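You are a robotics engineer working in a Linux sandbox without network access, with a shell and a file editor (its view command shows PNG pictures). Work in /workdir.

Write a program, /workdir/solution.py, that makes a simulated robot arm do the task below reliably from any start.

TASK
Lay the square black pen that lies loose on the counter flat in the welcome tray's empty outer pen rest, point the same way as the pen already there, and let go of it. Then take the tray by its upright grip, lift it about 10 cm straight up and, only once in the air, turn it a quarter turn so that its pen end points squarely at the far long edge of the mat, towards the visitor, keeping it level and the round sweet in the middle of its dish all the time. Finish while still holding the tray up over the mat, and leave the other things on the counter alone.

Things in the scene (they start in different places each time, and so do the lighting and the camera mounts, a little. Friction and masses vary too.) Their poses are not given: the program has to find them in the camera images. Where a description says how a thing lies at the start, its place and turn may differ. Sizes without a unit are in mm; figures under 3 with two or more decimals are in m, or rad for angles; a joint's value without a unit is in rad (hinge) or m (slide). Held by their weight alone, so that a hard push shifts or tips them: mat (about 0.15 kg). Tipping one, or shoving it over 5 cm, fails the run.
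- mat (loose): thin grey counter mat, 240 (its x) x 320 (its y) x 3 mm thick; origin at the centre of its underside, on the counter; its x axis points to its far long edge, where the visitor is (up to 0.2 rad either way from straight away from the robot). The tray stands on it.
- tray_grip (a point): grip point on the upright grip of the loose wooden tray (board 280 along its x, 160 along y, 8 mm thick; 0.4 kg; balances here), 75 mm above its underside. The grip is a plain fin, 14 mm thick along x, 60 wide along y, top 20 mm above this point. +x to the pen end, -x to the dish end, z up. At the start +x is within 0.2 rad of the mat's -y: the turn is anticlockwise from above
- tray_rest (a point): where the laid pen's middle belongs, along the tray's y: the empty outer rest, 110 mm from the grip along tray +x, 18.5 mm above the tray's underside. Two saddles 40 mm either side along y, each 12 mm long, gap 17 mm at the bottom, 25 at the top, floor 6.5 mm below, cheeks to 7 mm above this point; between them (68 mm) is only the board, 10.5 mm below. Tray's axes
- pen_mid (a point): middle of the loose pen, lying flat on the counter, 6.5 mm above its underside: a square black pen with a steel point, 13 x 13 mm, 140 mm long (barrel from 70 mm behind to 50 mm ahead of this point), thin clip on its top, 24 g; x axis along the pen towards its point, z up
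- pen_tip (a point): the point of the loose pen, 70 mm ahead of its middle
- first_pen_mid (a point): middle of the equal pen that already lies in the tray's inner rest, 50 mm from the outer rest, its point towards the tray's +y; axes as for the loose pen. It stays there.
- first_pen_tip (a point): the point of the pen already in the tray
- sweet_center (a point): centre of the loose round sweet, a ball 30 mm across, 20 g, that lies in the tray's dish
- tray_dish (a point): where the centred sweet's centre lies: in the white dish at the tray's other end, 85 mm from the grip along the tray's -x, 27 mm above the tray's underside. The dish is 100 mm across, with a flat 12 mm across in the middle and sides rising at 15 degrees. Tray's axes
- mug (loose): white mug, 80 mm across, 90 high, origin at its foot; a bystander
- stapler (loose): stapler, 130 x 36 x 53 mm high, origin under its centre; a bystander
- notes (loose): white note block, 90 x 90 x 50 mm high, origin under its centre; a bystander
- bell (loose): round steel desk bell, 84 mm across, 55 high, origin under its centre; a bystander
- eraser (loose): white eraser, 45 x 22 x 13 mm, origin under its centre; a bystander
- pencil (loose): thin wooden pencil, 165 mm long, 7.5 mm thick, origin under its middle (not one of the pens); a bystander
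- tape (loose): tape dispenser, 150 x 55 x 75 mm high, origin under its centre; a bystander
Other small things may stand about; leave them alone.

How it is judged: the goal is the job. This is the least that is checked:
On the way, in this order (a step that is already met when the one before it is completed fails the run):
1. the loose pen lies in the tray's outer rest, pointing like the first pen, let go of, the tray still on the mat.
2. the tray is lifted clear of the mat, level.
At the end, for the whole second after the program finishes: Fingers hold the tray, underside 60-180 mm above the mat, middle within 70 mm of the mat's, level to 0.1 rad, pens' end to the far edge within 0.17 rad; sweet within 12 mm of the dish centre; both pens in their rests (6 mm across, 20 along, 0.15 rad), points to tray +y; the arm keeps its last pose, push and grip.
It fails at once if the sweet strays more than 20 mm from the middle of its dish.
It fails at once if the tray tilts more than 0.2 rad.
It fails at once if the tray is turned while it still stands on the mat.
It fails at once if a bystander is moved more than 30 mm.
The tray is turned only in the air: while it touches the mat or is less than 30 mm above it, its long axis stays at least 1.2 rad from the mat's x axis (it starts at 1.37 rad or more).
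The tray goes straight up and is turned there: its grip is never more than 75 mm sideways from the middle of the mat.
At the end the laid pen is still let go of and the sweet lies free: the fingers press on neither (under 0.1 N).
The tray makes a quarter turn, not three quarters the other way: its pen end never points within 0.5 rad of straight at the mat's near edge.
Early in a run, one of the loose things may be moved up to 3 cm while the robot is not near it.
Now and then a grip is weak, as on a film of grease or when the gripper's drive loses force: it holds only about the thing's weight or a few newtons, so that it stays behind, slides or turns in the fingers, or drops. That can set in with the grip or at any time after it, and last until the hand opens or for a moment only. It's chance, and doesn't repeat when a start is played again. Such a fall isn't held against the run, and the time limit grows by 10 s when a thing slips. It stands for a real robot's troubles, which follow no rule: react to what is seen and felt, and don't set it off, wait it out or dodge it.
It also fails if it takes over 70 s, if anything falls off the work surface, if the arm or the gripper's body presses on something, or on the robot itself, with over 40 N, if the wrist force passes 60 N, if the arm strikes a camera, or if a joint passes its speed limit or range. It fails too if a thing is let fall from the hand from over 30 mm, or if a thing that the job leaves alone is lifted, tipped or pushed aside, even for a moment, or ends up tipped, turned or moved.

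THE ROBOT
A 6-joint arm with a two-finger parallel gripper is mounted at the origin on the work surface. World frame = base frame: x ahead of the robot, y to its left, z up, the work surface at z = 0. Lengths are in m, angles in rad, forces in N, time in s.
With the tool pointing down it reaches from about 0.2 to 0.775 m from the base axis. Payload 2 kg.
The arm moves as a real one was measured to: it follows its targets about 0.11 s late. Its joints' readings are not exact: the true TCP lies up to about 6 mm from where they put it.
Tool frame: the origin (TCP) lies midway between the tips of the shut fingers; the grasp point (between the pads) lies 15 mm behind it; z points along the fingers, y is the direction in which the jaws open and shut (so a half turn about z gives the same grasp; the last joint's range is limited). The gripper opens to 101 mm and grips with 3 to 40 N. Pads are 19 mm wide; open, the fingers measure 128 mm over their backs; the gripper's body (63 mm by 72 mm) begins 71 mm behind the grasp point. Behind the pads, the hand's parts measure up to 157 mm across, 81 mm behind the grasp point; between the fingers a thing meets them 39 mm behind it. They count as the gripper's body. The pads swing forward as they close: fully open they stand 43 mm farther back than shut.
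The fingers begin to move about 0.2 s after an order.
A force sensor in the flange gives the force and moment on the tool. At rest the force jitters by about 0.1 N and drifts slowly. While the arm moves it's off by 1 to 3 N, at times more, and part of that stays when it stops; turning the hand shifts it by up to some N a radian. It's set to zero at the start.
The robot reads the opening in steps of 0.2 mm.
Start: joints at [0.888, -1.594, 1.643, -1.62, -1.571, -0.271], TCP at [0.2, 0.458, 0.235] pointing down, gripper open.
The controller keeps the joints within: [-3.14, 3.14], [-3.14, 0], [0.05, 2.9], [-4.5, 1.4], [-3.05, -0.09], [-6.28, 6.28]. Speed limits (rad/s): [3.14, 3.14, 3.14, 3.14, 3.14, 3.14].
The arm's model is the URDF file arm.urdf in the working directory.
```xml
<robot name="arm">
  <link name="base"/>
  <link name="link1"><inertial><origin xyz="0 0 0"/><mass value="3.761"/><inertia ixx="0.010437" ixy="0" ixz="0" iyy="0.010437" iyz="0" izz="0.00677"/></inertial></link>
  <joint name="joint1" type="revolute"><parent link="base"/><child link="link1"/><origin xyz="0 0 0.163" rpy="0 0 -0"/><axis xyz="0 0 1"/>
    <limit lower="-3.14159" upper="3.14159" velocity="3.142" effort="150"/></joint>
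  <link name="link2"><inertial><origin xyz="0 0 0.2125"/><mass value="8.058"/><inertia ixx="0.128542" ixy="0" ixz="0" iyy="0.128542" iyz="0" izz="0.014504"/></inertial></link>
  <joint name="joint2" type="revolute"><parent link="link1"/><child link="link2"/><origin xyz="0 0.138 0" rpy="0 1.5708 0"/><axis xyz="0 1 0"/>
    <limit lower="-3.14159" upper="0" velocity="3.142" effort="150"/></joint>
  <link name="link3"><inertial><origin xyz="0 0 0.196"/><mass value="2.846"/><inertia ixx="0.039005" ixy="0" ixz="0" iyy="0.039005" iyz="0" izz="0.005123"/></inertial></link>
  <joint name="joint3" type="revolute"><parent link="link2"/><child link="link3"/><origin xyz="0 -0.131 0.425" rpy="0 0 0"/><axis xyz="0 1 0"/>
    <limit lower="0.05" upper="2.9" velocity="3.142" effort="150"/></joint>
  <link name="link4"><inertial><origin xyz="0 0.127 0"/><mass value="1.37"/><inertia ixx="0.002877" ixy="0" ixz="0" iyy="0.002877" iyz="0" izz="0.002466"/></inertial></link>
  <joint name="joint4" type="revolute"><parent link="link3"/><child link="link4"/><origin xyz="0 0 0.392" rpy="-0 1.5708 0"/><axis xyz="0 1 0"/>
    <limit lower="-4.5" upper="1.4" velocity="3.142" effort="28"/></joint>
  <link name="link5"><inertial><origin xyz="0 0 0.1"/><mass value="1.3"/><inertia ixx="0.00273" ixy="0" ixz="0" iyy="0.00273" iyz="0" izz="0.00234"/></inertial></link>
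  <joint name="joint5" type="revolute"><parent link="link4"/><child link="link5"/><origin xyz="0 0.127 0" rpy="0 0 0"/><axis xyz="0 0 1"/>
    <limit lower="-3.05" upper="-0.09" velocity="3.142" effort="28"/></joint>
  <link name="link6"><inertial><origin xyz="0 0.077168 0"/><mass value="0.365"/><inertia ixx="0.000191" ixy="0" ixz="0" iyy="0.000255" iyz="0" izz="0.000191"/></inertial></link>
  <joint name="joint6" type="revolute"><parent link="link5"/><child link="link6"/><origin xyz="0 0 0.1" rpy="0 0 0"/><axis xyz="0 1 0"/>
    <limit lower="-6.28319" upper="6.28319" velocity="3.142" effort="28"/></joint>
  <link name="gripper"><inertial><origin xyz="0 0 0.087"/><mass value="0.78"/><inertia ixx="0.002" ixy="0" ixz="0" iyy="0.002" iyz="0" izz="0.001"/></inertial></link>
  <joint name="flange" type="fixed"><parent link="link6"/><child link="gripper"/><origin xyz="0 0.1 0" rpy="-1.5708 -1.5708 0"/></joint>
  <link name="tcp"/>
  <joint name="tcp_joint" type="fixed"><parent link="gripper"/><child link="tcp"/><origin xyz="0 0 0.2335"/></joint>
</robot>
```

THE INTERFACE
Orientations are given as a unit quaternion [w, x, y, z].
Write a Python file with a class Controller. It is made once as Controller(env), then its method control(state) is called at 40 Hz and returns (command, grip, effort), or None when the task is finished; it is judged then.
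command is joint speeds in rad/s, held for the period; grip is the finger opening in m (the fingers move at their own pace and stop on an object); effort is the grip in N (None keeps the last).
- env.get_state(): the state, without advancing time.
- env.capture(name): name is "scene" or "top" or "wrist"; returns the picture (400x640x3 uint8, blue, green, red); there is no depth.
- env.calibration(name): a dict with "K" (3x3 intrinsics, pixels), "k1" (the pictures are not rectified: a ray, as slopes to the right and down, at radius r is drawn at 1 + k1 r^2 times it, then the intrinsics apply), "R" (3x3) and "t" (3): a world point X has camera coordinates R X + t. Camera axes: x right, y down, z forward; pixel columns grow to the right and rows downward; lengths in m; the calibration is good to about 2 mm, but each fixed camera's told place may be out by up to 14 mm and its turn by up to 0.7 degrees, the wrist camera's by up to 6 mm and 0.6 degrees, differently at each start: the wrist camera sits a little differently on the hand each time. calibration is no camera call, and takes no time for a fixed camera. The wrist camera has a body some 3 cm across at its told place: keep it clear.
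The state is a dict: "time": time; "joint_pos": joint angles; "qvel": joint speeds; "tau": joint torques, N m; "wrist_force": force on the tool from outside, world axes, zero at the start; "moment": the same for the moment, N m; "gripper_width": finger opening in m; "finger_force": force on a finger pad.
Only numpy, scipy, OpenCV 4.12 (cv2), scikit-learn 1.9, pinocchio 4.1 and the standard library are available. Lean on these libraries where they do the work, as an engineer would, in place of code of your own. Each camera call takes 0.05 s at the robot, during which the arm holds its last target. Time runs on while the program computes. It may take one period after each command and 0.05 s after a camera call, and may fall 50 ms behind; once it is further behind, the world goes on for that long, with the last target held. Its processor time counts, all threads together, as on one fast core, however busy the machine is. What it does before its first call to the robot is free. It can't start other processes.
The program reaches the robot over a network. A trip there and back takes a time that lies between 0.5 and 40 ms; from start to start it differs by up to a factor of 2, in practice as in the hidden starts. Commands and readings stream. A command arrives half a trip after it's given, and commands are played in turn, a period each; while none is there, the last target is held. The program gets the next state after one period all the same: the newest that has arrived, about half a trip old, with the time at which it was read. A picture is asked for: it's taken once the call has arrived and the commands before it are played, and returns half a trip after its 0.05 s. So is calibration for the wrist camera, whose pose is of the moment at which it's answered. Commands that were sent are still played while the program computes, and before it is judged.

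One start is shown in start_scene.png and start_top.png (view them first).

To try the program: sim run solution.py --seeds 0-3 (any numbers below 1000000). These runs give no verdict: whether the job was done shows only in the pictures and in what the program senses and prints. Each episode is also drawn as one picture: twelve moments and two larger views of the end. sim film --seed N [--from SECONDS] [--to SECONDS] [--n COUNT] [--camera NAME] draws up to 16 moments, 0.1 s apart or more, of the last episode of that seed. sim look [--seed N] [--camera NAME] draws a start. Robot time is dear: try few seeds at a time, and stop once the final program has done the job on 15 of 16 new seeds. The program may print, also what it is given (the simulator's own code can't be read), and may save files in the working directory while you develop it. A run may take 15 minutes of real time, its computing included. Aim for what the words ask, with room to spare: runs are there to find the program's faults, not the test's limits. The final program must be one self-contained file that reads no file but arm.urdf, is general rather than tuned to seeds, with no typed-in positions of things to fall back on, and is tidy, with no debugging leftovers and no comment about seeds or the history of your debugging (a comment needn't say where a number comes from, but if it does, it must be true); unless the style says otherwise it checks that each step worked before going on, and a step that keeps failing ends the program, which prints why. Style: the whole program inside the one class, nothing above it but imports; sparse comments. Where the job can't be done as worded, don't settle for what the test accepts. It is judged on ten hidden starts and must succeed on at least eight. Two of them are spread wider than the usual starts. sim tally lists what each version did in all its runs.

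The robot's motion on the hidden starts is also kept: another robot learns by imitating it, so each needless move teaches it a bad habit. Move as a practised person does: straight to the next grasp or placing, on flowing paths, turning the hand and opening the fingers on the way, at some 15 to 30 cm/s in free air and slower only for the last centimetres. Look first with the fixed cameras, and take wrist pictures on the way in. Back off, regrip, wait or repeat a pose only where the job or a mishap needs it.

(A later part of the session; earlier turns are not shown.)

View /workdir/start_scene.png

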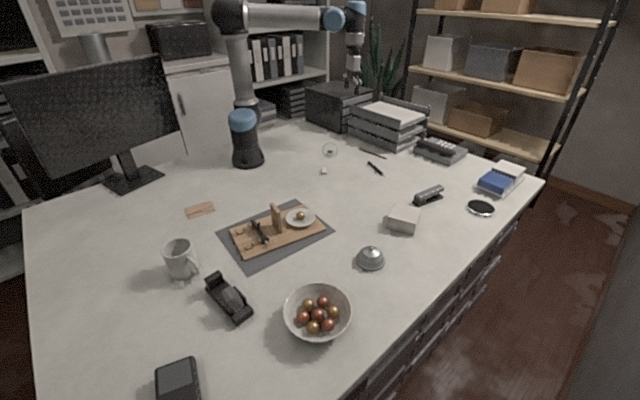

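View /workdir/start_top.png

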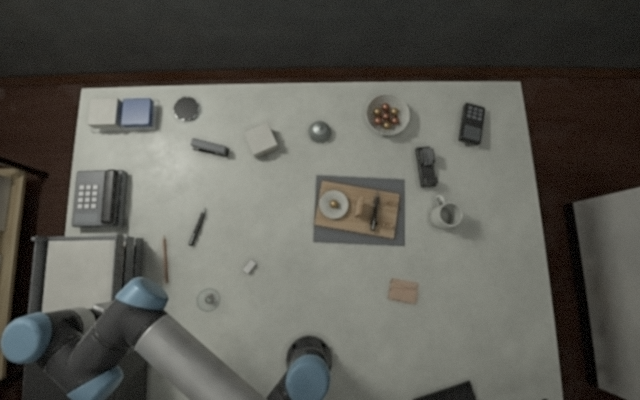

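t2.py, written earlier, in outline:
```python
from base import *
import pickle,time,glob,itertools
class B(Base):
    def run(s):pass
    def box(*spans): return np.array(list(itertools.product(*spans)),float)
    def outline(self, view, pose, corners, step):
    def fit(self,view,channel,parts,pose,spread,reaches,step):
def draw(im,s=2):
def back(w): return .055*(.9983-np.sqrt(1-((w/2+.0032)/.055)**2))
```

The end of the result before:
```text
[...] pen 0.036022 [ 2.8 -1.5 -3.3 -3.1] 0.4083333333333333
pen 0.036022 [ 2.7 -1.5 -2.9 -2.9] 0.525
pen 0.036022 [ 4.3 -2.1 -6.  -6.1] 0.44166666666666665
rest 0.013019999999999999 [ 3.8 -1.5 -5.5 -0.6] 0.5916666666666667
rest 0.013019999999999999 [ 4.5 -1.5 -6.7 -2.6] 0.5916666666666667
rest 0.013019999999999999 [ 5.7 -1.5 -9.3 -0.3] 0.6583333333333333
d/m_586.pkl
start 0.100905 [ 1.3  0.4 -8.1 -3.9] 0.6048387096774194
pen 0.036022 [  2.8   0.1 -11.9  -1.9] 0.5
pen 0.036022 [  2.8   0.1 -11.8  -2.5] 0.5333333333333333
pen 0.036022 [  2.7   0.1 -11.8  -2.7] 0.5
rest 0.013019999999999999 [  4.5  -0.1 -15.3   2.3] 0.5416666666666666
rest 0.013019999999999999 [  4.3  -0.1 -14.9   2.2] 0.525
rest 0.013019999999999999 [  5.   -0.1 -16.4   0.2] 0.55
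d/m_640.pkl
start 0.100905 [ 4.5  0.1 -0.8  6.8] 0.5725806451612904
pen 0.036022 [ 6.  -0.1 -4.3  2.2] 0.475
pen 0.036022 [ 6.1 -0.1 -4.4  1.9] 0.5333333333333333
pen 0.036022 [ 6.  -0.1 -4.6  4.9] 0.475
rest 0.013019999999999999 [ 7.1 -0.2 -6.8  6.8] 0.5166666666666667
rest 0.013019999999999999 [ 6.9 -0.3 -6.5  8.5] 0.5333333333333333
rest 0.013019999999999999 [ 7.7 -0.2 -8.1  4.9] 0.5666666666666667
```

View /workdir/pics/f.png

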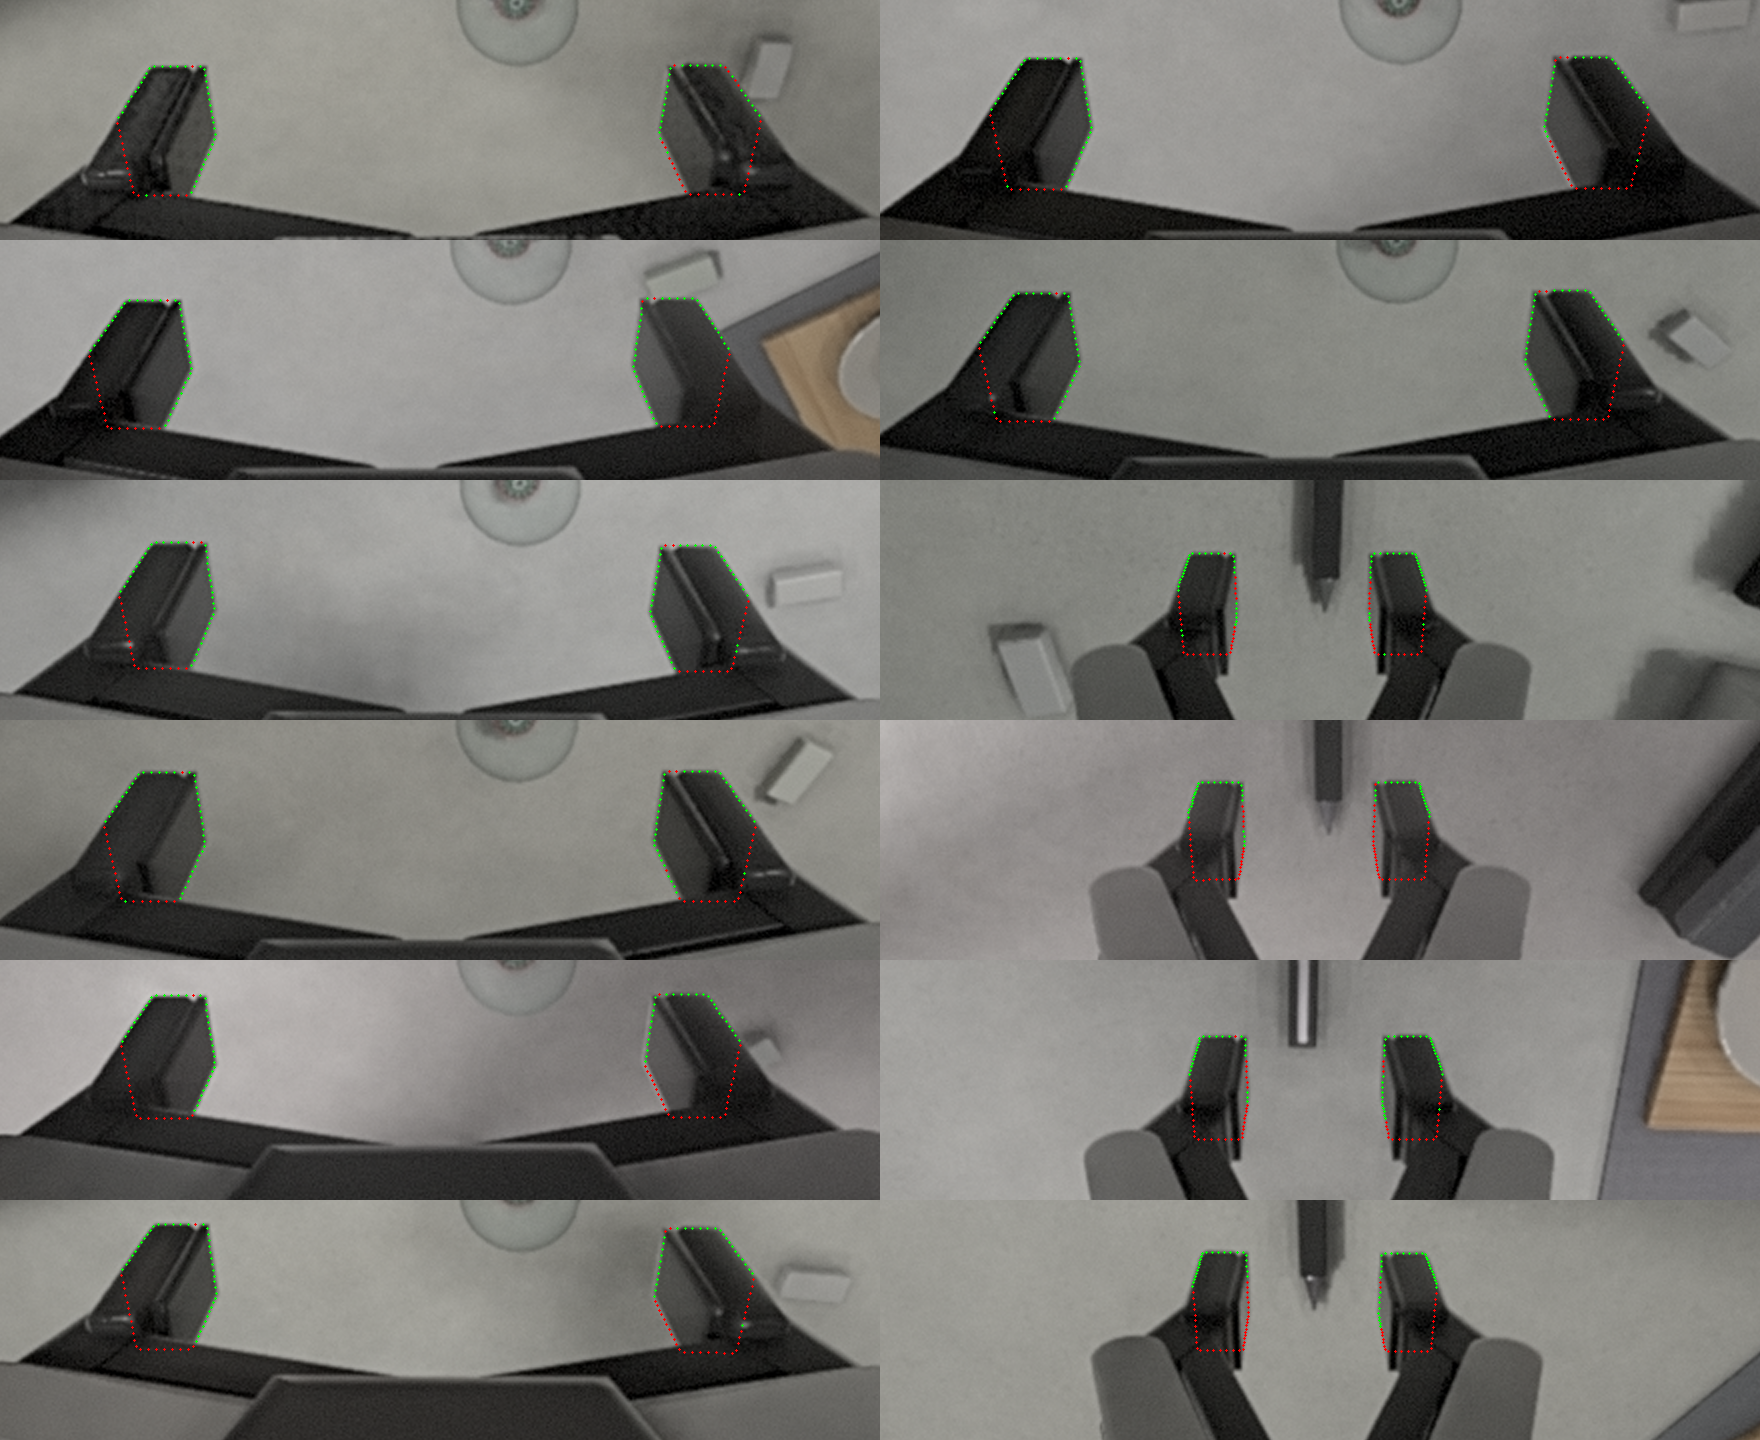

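```bash
cd /workdir; cat > t3.py <<'E'
from t2 import *
def hand(v,q,w):
    T=b.fk(q);M=pin.SE3(np.array(v['R']),np.array(v['t']))*T
    hv=dict(v,R=M.rotation,t=M.translation);z=-back(w)
    parts=[(b.box((-.0095,.0095),(s*(w/2+.0004),s*(w/2+.0124)),(z,z-.018)),1) for s in (1,-1)]
    p,g=b.fit(hv,gray(v),parts,np.zeros(4),(.01,.01,.01,.01),(16,6,3),.0015)
    return p,M*pin.SE3(pin.rpy.rpyToMatrix(0,0,p[3]),p[:3])
a=np.linspace(0,2*np.pi,48,endpoint=False)
TR=[(b.box((-.14,.14),(-.08,.08),(.008,)),-1),(np.c_[.05*np.cos(a)-.085,.05*np.sin(a),0*a+.024],1)]
PEN=[(b.box((-.06,.06),(-.0065,.0065),(-.0065,.0065)),1)]
MAT=[(b.box((-.12,.12),(-.16,.16),(.003,)),1)]
ims=[]
for f in sorted(glob.glob('d/m_*')):
    D=pickle.load(open(f,'rb'));P=D['pics'];p,M=hand(P[0],P[0]['c']['joint_pos'],.1009);print(f,p*1e3,hand(P[4],P[4]['c']['joint_pos'],.036)[0]*1e3)
    top=D['top'];tray,g=b.fit(top,chroma(top),TR,D['tray'],(.03,.03,1e-5,.2),(6,3,2),.008);print('top tray',tray*1e3,g)
    for y in (-.2,0,.2):
      mat,g=b.fit(top,gray(top),MAT,np.r_[tray[:2],0,y],(.03,.03,1e-5,.2),(10,5,2),.008);print('top mat',mat*1e3,g)
    for v in P[1:]:
      for k in 'ab' if v['tag']=='mov' else 'b':
        C=M*b.fk(v[k]['joint_pos']).inverse();w=dict(v,R=C.rotation,t=C.translation);t=time.process_time()
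        if v['a']['time']<6: p,g=b.fit(w,gray(w),PEN,D['pen'][:4],(.02,.02,.0001,.2),(25,12),.003);p,g=b.fit(w,gray(w),PEN,p,(.02,.02,.01,.2),(5,3),.003)
        else: p,g=b.fit(w,chroma(w),TR,tray,(.02,.02,.01,.2),(25,10,3),.008)
        print(v['tag'],k,p*1e3,round(g,2),round(time.process_time()-t,3))
        if v is P[5] or v is P[11]: im=big(v);draw(im);ims.append(im[50:600,150:1100])
cv2.imwrite('pics/f.png',np.hstack([np.vstack(ims[::2]),np.vstack(ims[1::2])]))
L=D['log']
for i in range(0,len(L),8):
    s,q,p,g=L[i];print(s['time'],p[:3]*1e3,(b.fk(s['joint_pos']).translation-p[:3])*1e3,s['wrist_force'],g,s['gripper_width'])
E
OMP_NUM_THREADS=1 python t3.py
```

View /workdir/pics/f.png

```text
d/m_460.pkl [-0.2 -3.1 -4.  -5.5] [-0.1 -3.1 -4.3 -3.3]
top tray [  615.6   -65.2     3.  -1546.2] 0.8734177215189873
top mat [ 619.3  -72.    -0.  -103.4] 1.0
top mat [ 619.3  -71.9   -0.  -103.4] 1.0
top mat [ 619.2  -72.    -0.  -103.3] 1.0
mov a [ 460.4  315.3   11.6 1859.8] 0.64 0.014
mov b [ 474.   314.     7.7 1892.6] 0.65 0.013
mov a [ 463.6  316.1   12.1 1946.7] 0.38 0.013
mov b [ 473.3  312.8    9.9 1973.4] 0.38 0.013
mov a [ 470.3  311.6    1.1 1853.6] 0.72 0.012
mov b [ 475.4  309.2   -0.7 1865.9] 0.72 0.012
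pen b [ 471.3  311.6   -7.5 1865.5] 0.91 0.012
pen b [ 470.3  312.4    3.  1862.7] 0.78 0.012
pen b [ 470.3  312.2    3.  1859.1] 0.71 0.014
mov a [  620.1   -64.9     8.4 -1550.4] 0.39 0.005
mov b [  633.1   -77.5     8.1 -1506. ] 0.39 0.005
mov a [  620.2   -67.7     5.3 -1551.6] 0.78 0.005
mov b [  627.    -81.      5.  -1510.7] 0.77 0.005
mov a [  620.1   -67.7     3.4 -1552.3] 0.78 0.005
mov b [  621.6   -76.1     3.1 -1529.4] 0.77 0.005
rest b [  620.1   -67.8     2.9 -1552.5] 0.73 0.005
rest b [  619.7   -67.5     2.8 -1552.3] 0.61 0.005
rest b [  619.4   -67.2     2.8 -1552.7] 0.49 0.006
fin b [  620.5   -67.3     4.  -1551.5] 0.8 0.005
d/m_481.pkl [ 0.1 -1.3  2.2 -3.1] [ 0.4 -1.5  1.6 -4. ]
top tray [  526.   -124.9     3.  -1878.2] 0.930379746835443
top mat [ 526.5 -121.    -0.  -177.6] 0.8642857142857143
top mat [ 526.4 -120.8   -0.  -176.4] 0.85
top mat [ 526.4 -121.2   -0.  -174.1] 0.8785714285714286
mov a [ 493.9  432.7   -3.2 1660.3] 0.95 0.013
mov b [ 506.   435.2   -6.9 1682.9] 0.97 0.012
mov a [ 491.9  432.    -7.5 1666.5] 0.75 0.013
mov b [ 502.6  432.6   -8.4 1687.8] 0.68 0.013
mov a [ 490.8  431.1  -16.  1668. ] 0.95 0.012
mov b [ 495.5  430.8  -16.9 1676.5] 0.95 0.012
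pen b [ 488.9  432.3    1.7 1671.2] 1.0 0.012
pen b [ 488.9  432.3    2.6 1671.6] 0.97 0.012
pen b [ 488.9  432.8   -3.3 1670.2] 0.95 0.013
mov a [  540.3  -126.4     8.8 -1864.2] 0.3 0.005
mov b [  551.6  -146.6     8.5 -1824. ] 0.3 0.005
mov a [  539.5  -131.9     6.1 -1865.4] 0.75 0.005
mov b [  543.5  -150.7     5.9 -1829.1] 0.75 0.005
mov a [  539.4  -131.5     3.2 -1870.7] 0.77 0.005
mov b [  538.7  -143.7     2.9 -1847.8] 0.78 0.005
rest b [  539.2  -133.7     2.2 -1867.8] 0.72 0.005
rest b [  539.1  -133.1     1.9 -1866.9] 0.64 0.005
rest b [  538.9  -132.6     1.9 -1867.1] 0.46 0.006
fin b [  539.9  -133.      3.8 -1866.6] 0.79 0.005
d/m_586.pkl [ 0.2  0.4 -6.8 -4.8] [ 0.5  0.2 -7.5 -1.7]
top tray [  533.2  -130.6     3.  -1678.6] 0.9177215189873418
top mat [ 523.7 -132.5   -0.   -42.1] 1.0
top mat [ 523.8 -132.5   -0.   -42. ] 1.0
top mat [ 523.7 -132.5   -0.   -42.2] 1.0
mov a [ 600.   163.   -10.3 3034.9] 0.67 0.012
mov b [ 579.8  143.6  -12.  2978.7] 0.54 0.012
mov a [ 592.5  170.8   -7.2 3040.3] 0.84 0.012
mov b [ 585.1  159.   -10.2 2995.7] 0.73 0.012
mov a [ 593.6  173.4   -9.6 3042.5] 0.95 0.012
mov b [ 599.9  167.9  -10.  3021. ] 0.95 0.012
pen b [ 591.6  175.     0.7 3044. ] 1.0 0.012
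pen b [ 591.6  174.9    2.6 3043.3] 1.0 0.012
pen b [ 591.4  174.8    4.  3043.6] 1.0 0.013
mov a [  538.5  -128.9     3.3 -1693.7] 0.89 0.005
mov b [  536.2  -143.1     3.1 -1694.5] 0.9 0.005
mov a [  538.2  -129.7     3.2 -1693.5] 0.89 0.005
mov b [  536.2  -142.6     2.9 -1694.3] 0.89 0.005
mov a [  537.9  -129.9     2.9 -1693.3] 0.82 0.006
mov b [  536.8  -137.3     2.6 -1693.7] 0.82 0.005
rest b [  537.8  -130.1     2.6 -1693.4] 0.77 0.005
rest b [  537.7  -130.      2.4 -1693.3] 0.6 0.005
rest b [  537.8  -130.      2.4 -1693.2] 0.43 0.005
fin b [  538.2  -129.7     3.1 -1693.4] 0.89 0.005
d/m_640.pkl [3.5 0.2 0.6 7.3] [3.8 0.  0.4 1. ]
top tray [  557.3  -116.6     3.  -1844.2] 0.9050632911392406
top mat [ 566.7 -118.1   -0.   -97.5] 0.95
top mat [ 566.7 -118.1   -0.   -95.9] 0.9357142857142857
top mat [ 566.8 -117.6   -0.   -94.9] 0.9928571428571429
mov a [660.1 266.6 -18.  569. ] 0.82 0.013
mov b [666.5 249.7 -17.7 538.5] 0.72 0.013
mov a [646.5 280.    5.4 581. ] 0.62 0.013
mov b [661.5 270.9   1.4 558.9] 0.61 0.014
mov a [645.9 277.7   4.5 523.3] 0.46 0.014
mov b [642.7 268.6 -14.9 578.8] 0.84 0.015
pen b [643.3 279.7   0.6 586.2] 0.99 0.013
pen b [645.5 276.6   3.4 496.6] 0.31 0.013
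pen b [642.2 279.7   2.9 586.9] 0.86 0.013
mov a [  565.5  -119.3     4.5 -1836.3] 0.87 0.005
mov b [  556.4  -135.8     4.2 -1864.9] 0.87 0.005
mov a [  564.1  -121.      3.3 -1836.3] 0.92 0.005
mov b [  559.3  -136.8     3.1 -1862.2] 0.92 0.005
mov a [  563.2  -121.6     2.5 -1836.2] 0.8 0.005
mov b [  562.   -130.9     2.2 -1851. ] 0.81 0.005
rest b [  562.7  -121.6     1.7 -1836.1] 0.77 0.005
rest b [  562.5  -121.3     1.4 -1836.4] 0.59 0.005
rest b [  562.5  -121.1     1.7 -1837.3] 0.46 0.006
fin b [  563.6  -121.4     2.9 -1837.6] 0.86 0.006
0.0 [200.1 458.2 235. ] [-0.  0.  0.] [0. 0. 0.] 0.036 0.100905
0.35 [205.4 456.  233.6] [-4.4  1.8  1.2] [-0.4  0.4  0.2] 0.036 0.100905
0.55 [230.  445.9 227.2] [-17.6   7.3   4.7] [-1.1  0.3  0.2] 0.036 0.08484699999999999
0.75 [279.3 425.6 214.3] [-33.2  13.9   8.7] [-0.7  0.7 -0.1] 0.036 0.055985999999999994
0.95 [349.4 396.7 196. ] [-45.8  19.4  12.1] [-0.1  1.2  1.2] 0.036 0.036022
1.15 [430.4 363.4 174.8] [-51.9  22.1  13.8] [0.3 0.2 2.6] 0.036 0.036022
1.4 [509.8 330.6 154. ] [-49.   20.9  13.3] [ 1.9 -1.3  0. ] 0.036 0.036022
1.6 [575.4 303.6 136.9] [-40.3  17.   10.7] [ 2.9  1.1 -1.3] 0.036 0.036022
1.8583 [618.5 285.8 125.6] [-24.9  10.5   6.7] [ 2.8 -0.1  0.1] 0.036 0.036022
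2.1083 [637.4 278.1 120.7] [-8.5  3.4  2. ] [ 2.6  0.1 -0.1] 0.036 0.036022
2.3083 [640. 277. 120.] [-1.1  0.3  0.2] [ 2.5 -0.6  0.4] 0.036 0.036022
2.5083 [640. 277. 120.] [-0. -0. -0.] [ 2.6 -0.   0.4] 0.036 0.036022
2.7083 [640. 277. 120.] [ 0. -0. -0.] [ 2.5 -0.1  0.3] 0.036 0.036022
2.9083 [640. 277. 120.] [ 0. -0. -0.] [ 2.5 -0.2  0.3] 0.036 0.036022
3.1083 [640. 277. 120.] [ 0. -0. -0.] [ 2.3 -0.1  0.3] 0.036 0.036022
3.3583 [640.  277.  111.6] [0.1 0.  7.7] [2.5 0.1 1. ] 0.036 0.036022
3.5583 [640.  277.   81.6] [ 0.2  0.1 19.4] [ 3.1 -0.7  0.8] 0.036 0.036022
3.7583 [640. 277.  70.] [-0.2 -0.1  4.8] [ 2.5 -0.6 -0.9] 0.036 0.036022
3.9583 [640. 277.  70.] [-0.1 -0.   0. ] [ 2.3 -0.3  0.4] 0.036 0.036022
4.2083 [640.  277.   67.1] [0.  0.  2.8] [ 2.7 -0.4  0.7] 0.036 0.036022
4.4083 [640.  277.   45.2] [ 0.2  0.1 15.2] [3.3 0.3 1.4] 0.036 0.036022
4.6083 [640.  277.   30.2] [-0.1 -0.   7.4] [ 3.   0.1 -0.9] 0.036 0.036022
4.8083 [640. 277.  30.] [-0.1 -0.   0.1] [ 2.7 -0.1 -0.2] 0.036 0.036022
5.0583 [640.  277.   30.7] [-0.  -0.  -0.7] [ 2.8 -0.1  0.4] 0.013 0.036022
5.2583 [640.  277.   52.2] [ -0.3  -0.1 -16.8] [ 3.3 -0.2 -1.1] 0.013 0.031031
5.4583 [640.  277.  101.8] [ -0.1  -0.  -32.9] [ 2.9  0.8 -2.1] 0.013 0.013019999999999999
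5.6583 [640.  277.  146.5] [  0.3   0.1 -26.5] [ 1.9 -0.5 -0.3] 0.013 0.013019999999999999
5.8583 [640. 277. 160.] [ 0.4  0.1 -5.9] [ 2.7 -0.4  1.8] 0.013 0.013019999999999999
6.0583 [639.7 275.6 160. ] [ 0.3  1.3 -0. ] [ 3.1  0.3 -0.2] 0.013 0.013019999999999999
6.2583 [637.3 265.  159.8] [1.7 7.8 0.1] [ 2.9  0.5 -0.4] 0.013 0.013019999999999999
6.4583 [631.5 239.1 159.2] [ 4.  17.9  0.3] [ 3.5  0.5 -0.5] 0.013 0.013019999999999999
6.6583 [621.8 196.3 158.4] [ 6.5 28.5  0.6] [5.1 0.6 1. ] 0.013 0.013019999999999999
6.8583 [608.9 138.6 157.2] [ 8.7 37.6  0.8] [ 3.8  1.5 -1.4] 0.013 0.013019999999999999
7.0583 [593.6  70.6 155.9] [10.2 43.7  1. ] [3.4 0.2 1. ] 0.013 0.013019999999999999
7.3083 [577.4  -1.5 154.5] [ 8.1 34.4  0.8] [ 3.5 -0.3 -0.2] 0.013 0.013019999999999999
7.5083 [561.7 -71.2 153.1] [10.2 43.6  0.9] [ 5.  -0.8  0.3] 0.013 0.013019999999999999
7.7583 [ 548.  -131.9  151.9] [ 7.1 30.8  0.6] [ 5.4  0.5 -0.3] 0.013 0.013019999999999999
7.9583 [ 537.5 -178.7  150.9] [ 6.6 28.5  0.6] [ 5.  -1.9 -0.5] 0.013 0.013019999999999999
8.2167 [ 530.7 -208.9  150.3] [ 3.1 13.7  0.2] [ 5.1 -1.7 -0.9] 0.013 0.013019999999999999
8.4167 [ 527.6 -223.   150.1] [1.8 7.8 0.1] [ 5.4 -2.1 -0.6] 0.013 0.013019999999999999
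8.6167 [ 526.9 -225.8  150. ] [0.3 1.3 0. ] [ 5.2 -1.7 -0.2] 0.013 0.013019999999999999
8.8167 [ 526.9 -225.8  150. ] [-0.  0. -0.] [ 5.2 -2.2  0.4] 0.013 0.013019999999999999
9.0167 [ 526.9 -225.8  150. ] [ 0.  0. -0.] [ 5.1 -2.2  0.1] 0.013 0.013019999999999999
9.2167 [ 526.9 -225.8  150. ] [ 0.  0. -0.] [ 5.2 -2.3  0. ] 0.013 0.013019999999999999
9.4167 [ 526.9 -225.8  150. ] [ 0.  0. -0.] [ 5.6 -2.   0.5] 0.013 0.013019999999999999
9.6667 [ 526.9 -225.8  146.4] [ 0.  -0.   3.5] [ 5.3 -2.3  0.7] 0.013 0.013019999999999999
9.8667 [ 526.9 -225.8  119. ] [ 0.2 -0.2 18.9] [ 5.  -2.   1.4] 0.013 0.013019999999999999
10.0667 [ 526.9 -225.8  100.3] [-0.1  0.   9.3] [ 5.2 -2.4  0.2] 0.013 0.013019999999999999
10.2667 [ 526.9 -225.8  100. ] [-0.1  0.1  0.2] [ 5.1 -2.1 -0.4] 0.013 0.013019999999999999
10.5167 [ 526.9 -225.8   99.3] [-0.  -0.   0.7] [ 5.2 -2.2  0.1] 0.013 0.013019999999999999
10.7167 [ 526.9 -225.8   81.6] [ 0.2 -0.1 13.1] [ 5.6 -2.3  0.8] 0.013 0.013019999999999999
10.9167 [ 526.9 -225.8   61.6] [ 0.  -0.  11.1] [ 4.7 -2.2  0.4] 0.013 0.013019999999999999
11.1167 [ 526.9 -225.8   60. ] [-0.1  0.1  0.6] [ 5.6 -2.4  0.1] 0.013 0.013019999999999999
11.3167 [ 526.9 -225.8   60. ] [-0.  0. -0.] [ 5.5 -2.3  0. ] 0.04 0.013019999999999999
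11.5667 [ 526.9 -225.8   74.7] [ -0.2   0.1 -12.1] [ 5.6 -2.1 -1.1] 0.04 0.013019999999999999
11.7667 [ 526.9 -225.8  111.3] [ -0.1   0.  -23.5] [ 4.4 -2.5 -0.6] 0.04 0.037107
11.9667 [ 526.9 -225.8  129.7] [ 0.3 -0.2 -9. ] [ 4.8 -2.2  1.5] 0.04 0.039928
12.1667 [ 528.  -222.1  130. ] [-0.9 -3.6 -0.2] [ 5.3 -2.8 -0.1] 0.04 0.039928
12.3667 [ 535.9 -194.2  130. ] [ -5.6 -19.9  -0. ] [ 5.5 -3.6  0.2] 0.04 0.039928
12.5667 [ 548.1 -151.6  130. ] [ -7.6 -27.1  -0. ] [ 5.3 -2.8 -0.4] 0.04 0.039928
12.7667 [ 556.1 -123.8  130. ] [ -4.3 -15.6   0. ] [ 5.5 -1.6  0.7] 0.04 0.039928
12.9667 [ 557.1 -120.   130. ] [-0.4 -1.4  0. ] [ 5.2 -2.2 -0.2] 0.04 0.039928
13.1667 [ 557.1 -120.   130. ] [-0. -0. -0.] [ 5.2 -2.4 -0. ] 0.04 0.039928
```

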